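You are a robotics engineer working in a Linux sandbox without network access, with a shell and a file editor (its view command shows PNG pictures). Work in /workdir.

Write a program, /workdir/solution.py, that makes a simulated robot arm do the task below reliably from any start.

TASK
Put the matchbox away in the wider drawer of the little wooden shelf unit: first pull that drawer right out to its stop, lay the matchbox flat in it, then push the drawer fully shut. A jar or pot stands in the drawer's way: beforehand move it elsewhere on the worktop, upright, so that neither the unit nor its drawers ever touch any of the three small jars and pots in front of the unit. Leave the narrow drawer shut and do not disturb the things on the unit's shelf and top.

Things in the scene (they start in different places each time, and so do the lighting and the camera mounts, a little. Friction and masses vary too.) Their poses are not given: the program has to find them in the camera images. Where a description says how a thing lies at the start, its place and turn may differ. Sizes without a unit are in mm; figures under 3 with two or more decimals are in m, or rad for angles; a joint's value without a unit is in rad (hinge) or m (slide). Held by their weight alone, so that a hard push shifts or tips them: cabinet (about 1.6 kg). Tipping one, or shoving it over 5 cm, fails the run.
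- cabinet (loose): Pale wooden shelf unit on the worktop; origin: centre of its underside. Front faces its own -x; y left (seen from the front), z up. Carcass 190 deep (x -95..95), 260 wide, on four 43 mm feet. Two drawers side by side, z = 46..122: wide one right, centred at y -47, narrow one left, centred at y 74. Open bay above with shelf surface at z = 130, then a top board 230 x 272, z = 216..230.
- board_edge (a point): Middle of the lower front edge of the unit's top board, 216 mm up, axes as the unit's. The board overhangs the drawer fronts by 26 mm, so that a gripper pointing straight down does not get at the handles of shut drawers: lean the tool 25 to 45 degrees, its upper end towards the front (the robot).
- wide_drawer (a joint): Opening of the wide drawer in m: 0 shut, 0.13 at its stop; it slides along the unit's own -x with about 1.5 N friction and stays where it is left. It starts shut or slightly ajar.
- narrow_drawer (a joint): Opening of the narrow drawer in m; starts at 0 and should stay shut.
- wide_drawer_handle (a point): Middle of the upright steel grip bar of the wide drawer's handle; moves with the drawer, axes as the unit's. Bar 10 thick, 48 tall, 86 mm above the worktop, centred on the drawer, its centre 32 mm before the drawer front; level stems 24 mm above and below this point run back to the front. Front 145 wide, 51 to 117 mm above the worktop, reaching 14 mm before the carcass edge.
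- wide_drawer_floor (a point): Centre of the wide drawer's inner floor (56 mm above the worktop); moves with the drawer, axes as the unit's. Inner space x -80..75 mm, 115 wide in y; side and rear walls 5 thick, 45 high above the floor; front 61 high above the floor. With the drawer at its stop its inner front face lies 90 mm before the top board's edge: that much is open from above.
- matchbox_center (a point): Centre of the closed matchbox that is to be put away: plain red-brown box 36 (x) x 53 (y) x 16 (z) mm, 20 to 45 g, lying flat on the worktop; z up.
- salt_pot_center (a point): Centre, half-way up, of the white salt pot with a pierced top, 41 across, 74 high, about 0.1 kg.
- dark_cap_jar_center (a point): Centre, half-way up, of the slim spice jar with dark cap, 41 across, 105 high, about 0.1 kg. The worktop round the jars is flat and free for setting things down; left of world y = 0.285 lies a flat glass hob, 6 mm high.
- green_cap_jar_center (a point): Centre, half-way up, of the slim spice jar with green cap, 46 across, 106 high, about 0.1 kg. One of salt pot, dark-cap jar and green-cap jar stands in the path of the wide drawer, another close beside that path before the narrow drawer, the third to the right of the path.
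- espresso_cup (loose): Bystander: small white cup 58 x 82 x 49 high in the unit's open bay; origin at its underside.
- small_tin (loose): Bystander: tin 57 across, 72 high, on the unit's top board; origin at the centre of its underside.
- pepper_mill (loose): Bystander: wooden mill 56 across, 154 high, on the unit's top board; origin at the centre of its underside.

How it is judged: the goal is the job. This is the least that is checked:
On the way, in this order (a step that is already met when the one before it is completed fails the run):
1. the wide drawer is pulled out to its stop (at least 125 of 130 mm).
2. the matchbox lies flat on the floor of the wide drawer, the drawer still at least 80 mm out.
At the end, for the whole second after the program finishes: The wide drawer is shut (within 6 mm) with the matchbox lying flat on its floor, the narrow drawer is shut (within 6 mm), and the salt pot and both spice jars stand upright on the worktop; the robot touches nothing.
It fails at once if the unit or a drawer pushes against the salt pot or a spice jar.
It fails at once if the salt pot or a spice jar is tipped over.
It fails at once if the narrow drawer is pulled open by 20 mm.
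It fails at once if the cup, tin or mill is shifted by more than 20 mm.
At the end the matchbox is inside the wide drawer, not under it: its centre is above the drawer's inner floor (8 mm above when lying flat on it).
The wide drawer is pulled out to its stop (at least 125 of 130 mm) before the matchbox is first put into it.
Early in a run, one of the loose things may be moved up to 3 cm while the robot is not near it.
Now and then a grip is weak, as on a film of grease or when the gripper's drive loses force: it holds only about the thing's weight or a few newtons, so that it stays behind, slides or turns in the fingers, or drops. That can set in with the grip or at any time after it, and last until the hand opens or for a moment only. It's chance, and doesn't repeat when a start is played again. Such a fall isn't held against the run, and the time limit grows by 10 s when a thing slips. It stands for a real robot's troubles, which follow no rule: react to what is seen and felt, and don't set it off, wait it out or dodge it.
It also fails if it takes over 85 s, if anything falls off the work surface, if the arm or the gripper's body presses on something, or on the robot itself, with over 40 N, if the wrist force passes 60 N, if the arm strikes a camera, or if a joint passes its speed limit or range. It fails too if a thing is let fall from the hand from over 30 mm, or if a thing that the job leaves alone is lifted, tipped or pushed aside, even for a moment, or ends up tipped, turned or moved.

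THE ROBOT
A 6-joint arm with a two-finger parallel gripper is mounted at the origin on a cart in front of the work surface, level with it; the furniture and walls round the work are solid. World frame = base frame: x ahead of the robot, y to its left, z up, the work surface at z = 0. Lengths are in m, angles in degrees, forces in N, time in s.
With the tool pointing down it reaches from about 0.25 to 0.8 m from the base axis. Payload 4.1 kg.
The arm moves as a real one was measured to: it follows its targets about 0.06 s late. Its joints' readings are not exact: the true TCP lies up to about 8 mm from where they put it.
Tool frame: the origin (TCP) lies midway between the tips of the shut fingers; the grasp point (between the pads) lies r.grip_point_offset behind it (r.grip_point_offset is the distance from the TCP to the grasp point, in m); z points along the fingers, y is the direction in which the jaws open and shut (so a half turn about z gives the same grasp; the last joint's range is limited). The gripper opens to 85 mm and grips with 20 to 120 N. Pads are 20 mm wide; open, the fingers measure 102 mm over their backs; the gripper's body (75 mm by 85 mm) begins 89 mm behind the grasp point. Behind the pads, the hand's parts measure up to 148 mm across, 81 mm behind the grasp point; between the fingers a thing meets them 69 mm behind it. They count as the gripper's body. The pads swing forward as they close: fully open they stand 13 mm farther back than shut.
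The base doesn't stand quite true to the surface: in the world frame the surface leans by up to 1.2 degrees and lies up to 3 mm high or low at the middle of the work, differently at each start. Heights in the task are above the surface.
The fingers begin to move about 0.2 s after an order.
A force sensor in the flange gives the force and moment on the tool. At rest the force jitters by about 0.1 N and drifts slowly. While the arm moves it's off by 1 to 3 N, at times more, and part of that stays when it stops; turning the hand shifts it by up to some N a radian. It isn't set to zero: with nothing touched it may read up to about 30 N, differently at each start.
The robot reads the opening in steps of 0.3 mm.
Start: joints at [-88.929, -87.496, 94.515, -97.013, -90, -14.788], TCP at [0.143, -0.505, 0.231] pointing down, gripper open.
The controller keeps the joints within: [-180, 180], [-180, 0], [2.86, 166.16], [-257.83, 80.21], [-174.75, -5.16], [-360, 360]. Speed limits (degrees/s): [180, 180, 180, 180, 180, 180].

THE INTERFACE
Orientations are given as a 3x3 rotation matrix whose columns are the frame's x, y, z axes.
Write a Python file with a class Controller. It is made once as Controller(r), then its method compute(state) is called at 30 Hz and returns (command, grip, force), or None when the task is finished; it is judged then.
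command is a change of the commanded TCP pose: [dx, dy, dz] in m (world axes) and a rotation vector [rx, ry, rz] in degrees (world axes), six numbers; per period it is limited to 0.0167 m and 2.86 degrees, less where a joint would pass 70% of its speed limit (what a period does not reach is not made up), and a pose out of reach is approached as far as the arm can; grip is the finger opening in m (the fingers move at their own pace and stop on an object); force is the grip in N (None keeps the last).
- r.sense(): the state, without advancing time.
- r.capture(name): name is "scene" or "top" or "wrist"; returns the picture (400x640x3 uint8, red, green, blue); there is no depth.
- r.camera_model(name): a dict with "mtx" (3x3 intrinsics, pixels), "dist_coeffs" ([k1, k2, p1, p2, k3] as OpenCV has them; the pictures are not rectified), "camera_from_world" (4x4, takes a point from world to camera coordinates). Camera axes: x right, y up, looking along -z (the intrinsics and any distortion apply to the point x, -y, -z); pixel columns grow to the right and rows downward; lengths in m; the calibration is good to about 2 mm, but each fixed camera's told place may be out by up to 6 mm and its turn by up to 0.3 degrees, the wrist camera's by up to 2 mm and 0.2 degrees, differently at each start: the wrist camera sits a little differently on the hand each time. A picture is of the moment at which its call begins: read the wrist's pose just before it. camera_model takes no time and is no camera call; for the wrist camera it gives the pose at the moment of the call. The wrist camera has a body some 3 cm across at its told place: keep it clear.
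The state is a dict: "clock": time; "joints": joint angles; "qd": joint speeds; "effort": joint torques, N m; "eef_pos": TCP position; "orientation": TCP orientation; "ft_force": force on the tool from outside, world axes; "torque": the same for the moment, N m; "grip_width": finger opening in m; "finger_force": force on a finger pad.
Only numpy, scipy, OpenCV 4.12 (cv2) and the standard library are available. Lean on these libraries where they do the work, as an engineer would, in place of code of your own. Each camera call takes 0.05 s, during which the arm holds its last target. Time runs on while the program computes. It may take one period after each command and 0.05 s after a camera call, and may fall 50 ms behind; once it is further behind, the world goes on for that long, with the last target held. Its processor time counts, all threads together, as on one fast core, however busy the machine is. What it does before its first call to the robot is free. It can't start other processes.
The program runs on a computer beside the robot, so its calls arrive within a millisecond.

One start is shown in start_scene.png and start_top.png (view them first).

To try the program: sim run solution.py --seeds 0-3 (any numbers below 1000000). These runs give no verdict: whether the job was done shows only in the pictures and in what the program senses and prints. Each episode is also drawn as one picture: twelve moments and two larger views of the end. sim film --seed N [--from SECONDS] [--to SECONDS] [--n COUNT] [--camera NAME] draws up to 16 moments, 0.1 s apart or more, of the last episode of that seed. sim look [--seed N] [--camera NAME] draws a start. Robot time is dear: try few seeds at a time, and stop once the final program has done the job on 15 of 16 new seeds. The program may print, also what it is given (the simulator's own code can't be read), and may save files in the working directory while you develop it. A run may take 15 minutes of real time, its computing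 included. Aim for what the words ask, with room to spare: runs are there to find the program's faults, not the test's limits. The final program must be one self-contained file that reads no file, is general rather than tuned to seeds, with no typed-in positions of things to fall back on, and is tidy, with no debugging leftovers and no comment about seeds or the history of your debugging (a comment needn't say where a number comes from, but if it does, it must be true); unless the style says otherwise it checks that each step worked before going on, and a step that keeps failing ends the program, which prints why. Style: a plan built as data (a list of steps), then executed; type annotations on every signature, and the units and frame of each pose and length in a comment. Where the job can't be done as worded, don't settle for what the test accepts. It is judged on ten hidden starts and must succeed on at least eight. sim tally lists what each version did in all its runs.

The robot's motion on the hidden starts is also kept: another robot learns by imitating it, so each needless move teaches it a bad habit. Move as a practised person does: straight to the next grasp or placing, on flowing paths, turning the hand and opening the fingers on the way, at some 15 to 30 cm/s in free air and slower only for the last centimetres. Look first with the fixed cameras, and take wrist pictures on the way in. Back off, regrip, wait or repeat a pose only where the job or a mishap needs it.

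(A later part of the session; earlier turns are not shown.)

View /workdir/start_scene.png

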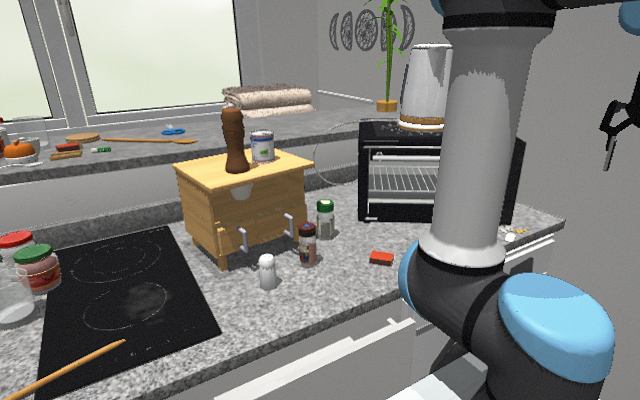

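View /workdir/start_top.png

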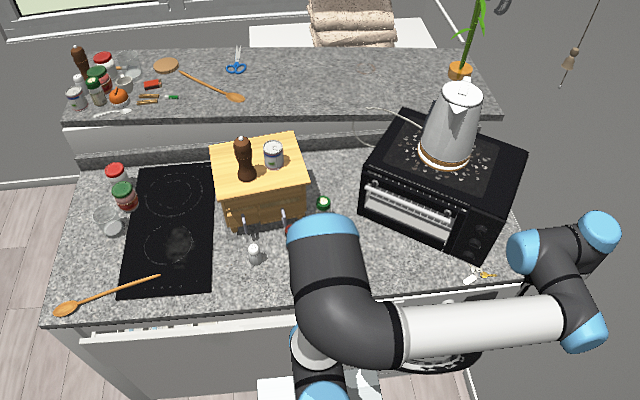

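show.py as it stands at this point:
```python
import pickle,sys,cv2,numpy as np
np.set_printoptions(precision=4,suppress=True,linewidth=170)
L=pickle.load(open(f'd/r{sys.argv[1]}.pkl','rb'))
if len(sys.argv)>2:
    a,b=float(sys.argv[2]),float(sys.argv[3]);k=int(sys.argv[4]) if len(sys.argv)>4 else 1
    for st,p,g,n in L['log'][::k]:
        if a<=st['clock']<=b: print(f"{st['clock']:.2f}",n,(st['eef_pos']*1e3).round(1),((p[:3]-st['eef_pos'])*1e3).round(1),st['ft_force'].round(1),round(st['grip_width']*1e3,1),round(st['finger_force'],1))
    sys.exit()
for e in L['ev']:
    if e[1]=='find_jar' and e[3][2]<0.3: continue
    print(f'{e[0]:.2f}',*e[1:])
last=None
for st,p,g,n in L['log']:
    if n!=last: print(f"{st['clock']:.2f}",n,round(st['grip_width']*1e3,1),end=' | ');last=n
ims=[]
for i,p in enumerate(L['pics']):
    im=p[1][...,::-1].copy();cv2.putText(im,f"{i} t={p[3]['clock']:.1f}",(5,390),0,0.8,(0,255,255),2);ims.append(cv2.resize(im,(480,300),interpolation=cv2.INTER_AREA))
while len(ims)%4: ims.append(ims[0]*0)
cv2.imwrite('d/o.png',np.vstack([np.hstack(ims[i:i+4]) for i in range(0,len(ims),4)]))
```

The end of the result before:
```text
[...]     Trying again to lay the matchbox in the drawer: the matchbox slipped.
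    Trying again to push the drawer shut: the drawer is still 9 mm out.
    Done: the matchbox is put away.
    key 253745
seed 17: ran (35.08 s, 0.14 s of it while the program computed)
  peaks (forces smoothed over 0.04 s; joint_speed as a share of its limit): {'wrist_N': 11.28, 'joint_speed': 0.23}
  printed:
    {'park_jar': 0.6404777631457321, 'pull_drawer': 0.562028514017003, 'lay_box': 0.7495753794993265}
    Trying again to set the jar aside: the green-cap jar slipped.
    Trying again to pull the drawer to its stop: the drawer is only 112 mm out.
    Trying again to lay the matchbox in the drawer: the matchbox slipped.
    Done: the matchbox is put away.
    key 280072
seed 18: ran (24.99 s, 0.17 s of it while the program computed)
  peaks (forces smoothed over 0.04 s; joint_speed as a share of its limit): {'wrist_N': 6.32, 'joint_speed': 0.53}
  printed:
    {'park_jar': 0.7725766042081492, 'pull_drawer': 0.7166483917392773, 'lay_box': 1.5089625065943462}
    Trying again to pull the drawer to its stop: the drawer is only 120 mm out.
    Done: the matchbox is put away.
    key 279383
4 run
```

```bash
cd /workdir; python3 show.py 253745 | grep -v -e grasp_gap -e find_jar | tail -22; python3 -c "
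import pickle,cv2,numpy as np
R=[]
for k,n in (('253745',5),('279383',3),('282203',3)):
    P=pickle.load(open(f'd/r{k}.pkl','rb'))['pics'];R+=[p[1][...,::-1] for p in P[-n:]]
R.append(R[0]*0)
cv2.imwrite('d/o.png',np.vstack([np.hstack(R[i:i+3]) for i in range(0,12,3)]))"; python3 show.py 253745 22 33 3| grep shut; ls -t pics | head -4
```

View /workdir/d/o.png

```text
19.39 halt 16 [ 0.5778 -0.0484  0.1612  0.2347 24.    ] 0.001
20.31 find_box 17 None 0.004
20.36 find_box 18 None 0.004
20.41 find_box 19 (array([ 0.5642, -0.0522,  0.0089]), np.float64(163.1)) 0.018
20.41 box_grasp 19 (array([ 0.5642, -0.0522,  0.0149, 55.0878, 24.    ]), 0.053) 0.017
21.86 find_box 20 (array([ 0.5632, -0.0542,  0.0089]), np.float64(162.3)) 0.004
21.86 fit_box 20 (array([ 0.5634, -0.0541,  0.0077]), 162.7) 0.014
21.86 box_grasp 20 (array([ 0.5634, -0.0541,  0.0137, 54.6542, 24.    ]), 0.053) 0.013
22.14 find_box 21 (array([ 0.5633, -0.054 ,  0.0077]), np.float64(163.1)) 0.002
22.14 fit_box 21 (array([ 0.5634, -0.054 ,  0.0079]), 162.6) 0.03
22.14 box_grasp 21 (array([ 0.5634, -0.054 ,  0.0139, 54.6258, 24.    ]), 0.053) 0.014
26.04 halt 21 [ 0.6261  0.0433  0.0793  6.2864 24.    ] 0.001
26.04 halt 21 [ 0.6261  0.0433  0.0793  6.2864 24.    ] 0.0
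26.76 find_box 22 (array([0.6235, 0.0463, 0.0644]), np.float64(112.7)) 0.002
29.86 halt 22 [ 0.6731  0.0484  0.0883  6.2864 35.    ] 0.001
30.74 fit_unit 23 (array([ 0.7874,  0.1125,  0.0082,  5.9686, -0.0359, -0.3838,  0.0034]), 0.51) 0.032
30.84 fit_unit 25 (array([ 0.7892,  0.1103,  0.0032,  4.5922, -0.0531, -0.3682,  0.0061]), 0.73) 0.085
30.84 fit_unit 25 (array([ 0.7945,  0.1115,  0.0067,  4.9613, -0.0441, -0.3856,  0.0089]), 0.9) 0.035
32.38 halt 25 [ 0.6824  0.0551  0.087   4.9613 34.8101] 0.001
32.38 halt 25 [ 0.6824  0.0551  0.087   4.9613 34.8101] 0.001
33.26 fit_unit 26 (array([ 0.7952,  0.1116,  0.0076,  5.1431, -0.0439, -0.3848,  0.0002]), 0.99) 0.032
0.00 survey 85.5 | 0.24 grasp_jar 85.5 | 4.59 park_jar 43.5 | 6.62 grasp_handle 74.1 | 8.71 pull_drawer 8.0 | 11.14 grasp_handle 36.0 | 12.82 pull_drawer 8.0 | 14.22 grasp_box 36.0 | 17.49 lay_box 35.2 | 20.26 grasp_box 46.1 | 23.44 lay_box 55.9 | 26.71 shut_drawer 66.8 | 30.69 withdraw 36.0 | 30.88 shut_drawer 36.0 | 33.21 None 36.0 | 
26.71 shut_drawer [626.   43.3 105.9] [ 0.  -0.  16.5] [7.  1.3 4.8] 66.8 0.0
26.86 shut_drawer [625.6  43.2 123.9] [-1.9 -0.2 14.5] [7.6 2.  4.8] 66.8 0.0
26.96 shut_drawer [623.1  42.9 139.4] [-7.3 -0.7  9.1] [7.4 1.  6.2] 66.8 0.0
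27.06 shut_drawer [614.6  42.  149. ] [-13.1  -1.3   2.7] [8.1 1.9 6.1] 53.6 0.0
27.16 shut_drawer [600.   40.4 151.9] [-16.1  -1.7  -0.5] [7.5 1.7 5.9] 38.6 0.0
27.26 shut_drawer [582.3  38.5 151.4] [-16.5  -1.8  -0.9] [6.9 0.8 5.9] 36.0 0.0
27.36 shut_drawer [564.1  36.6 150.5] [-16.3  -1.7  -0.9] [7.  1.2 5.5] 36.0 0.0
27.46 shut_drawer [546.3  34.6 149.4] [-14.1  -1.5  -2.8] [6.9 2.2 6. ] 36.0 0.0
27.56 shut_drawer [531.4  33.  146.1] [-8.8 -0.9 -7.5] [6.1 1.4 7.2] 36.0 0.0
27.66 shut_drawer [522.6  32.  137.6] [ -2.7  -0.2 -12.8] [5.9 0.5 6.3] 36.0 0.0
27.76 shut_drawer [520.2  31.8 123.7] [  1.    0.2 -13.7] [6.1 1.5 6.8] 36.0 0.0
27.86 shut_drawer [521.4  32.  109. ] [ 2.9  0.3 -9.6] [8.  1.6 5.4] 36.0 0.0
27.96 shut_drawer [524.7  32.4  98.9] [ 4.3  0.4 -4.4] [7.  1.4 4.9] 36.0 0.0
28.06 shut_drawer [529.4  32.9  94.1] [ 5.1  0.5 -1.8] [6.  1.8 5.5] 36.0 0.0
28.16 shut_drawer [534.9  33.5  92. ] [ 5.3  0.6 -1.4] [7.1 1.2 6. ] 36.0 0.0
28.26 shut_drawer [540.9  34.1  90.5] [ 6.6  0.7 -1.2] [6.4 1.9 6.7] 36.0 0.0
28.36 shut_drawer [548.5  35.   89.3] [ 9.2  1.  -0.7] [6.7 1.5 5.8] 36.0 0.0
28.46 shut_drawer [558.8  36.   88.6] [11.4  1.3 -0.3] [3.6 1.3 8.5] 36.0 1.1
28.56 shut_drawer [571.6  37.3  88.5] [12.3  1.6 -0.1] [ 3.7 -0.5  7. ] 36.0 1.0
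28.66 shut_drawer [585.2  38.7  88.4] [12.4  1.7 -0. ] [ 4.4 -1.   6.6] 36.0 1.0
28.76 shut_drawer [598.9  40.2  88.3] [12.5  1.7  0.1] [ 4.9 -1.6  6.3] 36.0 1.0
28.86 shut_drawer [612.5  41.7  88.2] [12.5  1.7  0.1] [ 4.4 -1.1  6.3] 36.0 1.0
28.96 shut_drawer [626.2  43.2  88.2] [12.5  1.7  0.2] [ 5.1 -2.4  5.3] 36.0 1.0
29.06 shut_drawer [639.7  44.7  88.2] [11.2  1.6  0.2] [ 4.2 -1.3  5.6] 36.0 1.0
29.16 shut_drawer [651.6  46.   88.1] [7.9 1.2 0.3] [ 5.2 -0.4  5.6] 36.0 0.9
29.26 shut_drawer [659.8  46.9  88.1] [4.2 0.7 0.3] [5.9 0.4 5.9] 36.0 0.8
29.36 shut_drawer [664.1  47.4  88.2] [2.2 0.5 0.2] [ 5.9 -0.6  5.9] 36.0 0.8
29.46 shut_drawer [666.4  47.7  88.2] [1.9 0.5 0.2] [ 5.1 -0.9  6.7] 36.0 0.8
29.56 shut_drawer [668.4  47.9  88.2] [1.9 0.5 0.2] [ 4.6 -0.5  5.6] 36.0 0.8
29.66 shut_drawer [670.3  48.1  88.2] [1.7 0.4 0.2] [4.7 0.1 5.9] 36.0 0.8
29.76 shut_drawer [672.   48.3  88.2] [1.1 0.4 0.2] [ 5.1 -0.9  5.8] 36.0 0.8
29.86 shut_drawer [673.1  48.4  88.3] [-0.1 -0.   0.1] [ 4.3 -0.7  6.5] 36.0 0.7
29.96 shut_drawer [672.9  48.3  88.4] [-1.5 -0.1  1.7] [6.6 0.7 6.4] 36.0 0.0
30.06 shut_drawer [670.7  48.2  90.3] [-4.9 -0.5  5.5] [7.6 1.4 5.7] 36.0 0.0
30.16 shut_drawer [664.8  47.5  96.5] [-8.9 -1.   9.8] [6.5 1.7 4.4] 36.0 0.0
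30.26 shut_drawer [654.6  46.4 107.2] [-11.1  -1.2  11.9] [7.6 0.8 4.9] 36.0 0.0
30.36 shut_drawer [642.4  45.  120.2] [-10.7  -1.2  11.3] [5.7 1.1 6.3] 36.0 0.0
30.46 shut_drawer [631.   43.8 132.4] [-7.9 -0.9  8.1] [6.8 1.3 6.4] 36.0 0.0
30.56 shut_drawer [622.9  42.9 141.2] [-3.7 -0.4  3.5] [5.7 0.6 7.5] 36.0 0.0
30.66 shut_drawer [619.2  42.5 145.1] [-0.9 -0.1  0.5] [7.8 0.3 6.4] 36.0 0.0
30.91 shut_drawer [618.2  42.4 145.7] [0.3 0.1 0.6] [7.8 0.8 6.2] 36.0 0.0
31.01 shut_drawer [618.8  42.6 146.4] [3.  0.9 1.3] [7.7 0.6 6.2] 36.0 0.0
31.11 shut_drawer [622.5  43.8 147.8] [8.  2.5 0.4] [5.8 0.9 5.7] 36.0 0.0
31.21 shut_drawer [631.7  46.5 148.1] [10.1  3.1 -4. ] [7.1 0.3 7.1] 36.0 0.0
31.31 shut_drawer [642.8  49.8 143.5] [  7.1   2.1 -10.2] [6.6 1.6 7.2] 36.0 0.0
31.41 shut_drawer [650.4  51.9 132.3] [  3.    0.7 -13.9] [7.6 2.1 8.1] 36.0 0.0
31.51 shut_drawer [653.7  52.7 117. ] [  2.1   0.1 -12.7] [8.  1.2 6.7] 36.0 0.0
31.61 shut_drawer [656.   52.9 103.4] [ 3.3  0.2 -7.8] [6.4 1.2 6.6] 36.0 0.0
31.71 shut_drawer [659.6  53.2  94.9] [ 4.6  0.4 -3.5] [6.7 1.5 5.6] 36.0 0.0
31.81 shut_drawer [664.6  53.6  91. ] [ 4.7  0.4 -1.7] [6.7 1.  6.6] 36.0 0.0
31.91 shut_drawer [669.7  54.1  89. ] [ 3.9  0.3 -1.3] [7.5 1.3 6.2] 36.0 0.0
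32.01 shut_drawer [673.9  54.4  87.7] [ 2.8  0.3 -0.6] [6.5 0.5 8.5] 36.0 0.6
32.11 shut_drawer [677.   54.7  87.2] [ 2.   0.2 -0.2] [4.7 1.2 8.6] 36.0 0.8
32.21 shut_drawer [679.2  54.9  87.1] [ 1.8  0.2 -0.1] [ 4.9 -0.   7.8] 36.0 0.8
32.31 shut_drawer [681.2  55.   87.1] [ 1.8  0.2 -0.1] [5.1 1.4 8.1] 36.0 0.8
32.41 shut_drawer [683.   55.1  87.1] [-0.9 -0.   0.3] [ 2.4  0.  10.1] 36.0 2.4
32.51 shut_drawer [681.8  55.1  87.5] [-2.4 -0.2  2.7] [7.1 1.3 5.8] 36.0 0.0
32.61 shut_drawer [678.6  54.8  90.6] [-6.4 -0.6  7. ] [7.9 0.6 5.3] 36.0 0.0
32.71 shut_drawer [671.1  54.1  98.4] [-9.8 -0.9 10.8] [7.6 1.4 5.5] 36.0 0.0
32.81 shut_drawer [660.   53.2 110.2] [-11.2  -1.   12.1] [7.3 1.1 5.5] 36.0 0.0
32.91 shut_drawer [647.8  52.1 123.3] [-10.   -0.9  10.5] [5.9 0.4 6.6] 36.0 0.0
film_37_18.png
film_37_17.png
film_37_16.png
film_37_14.png
```

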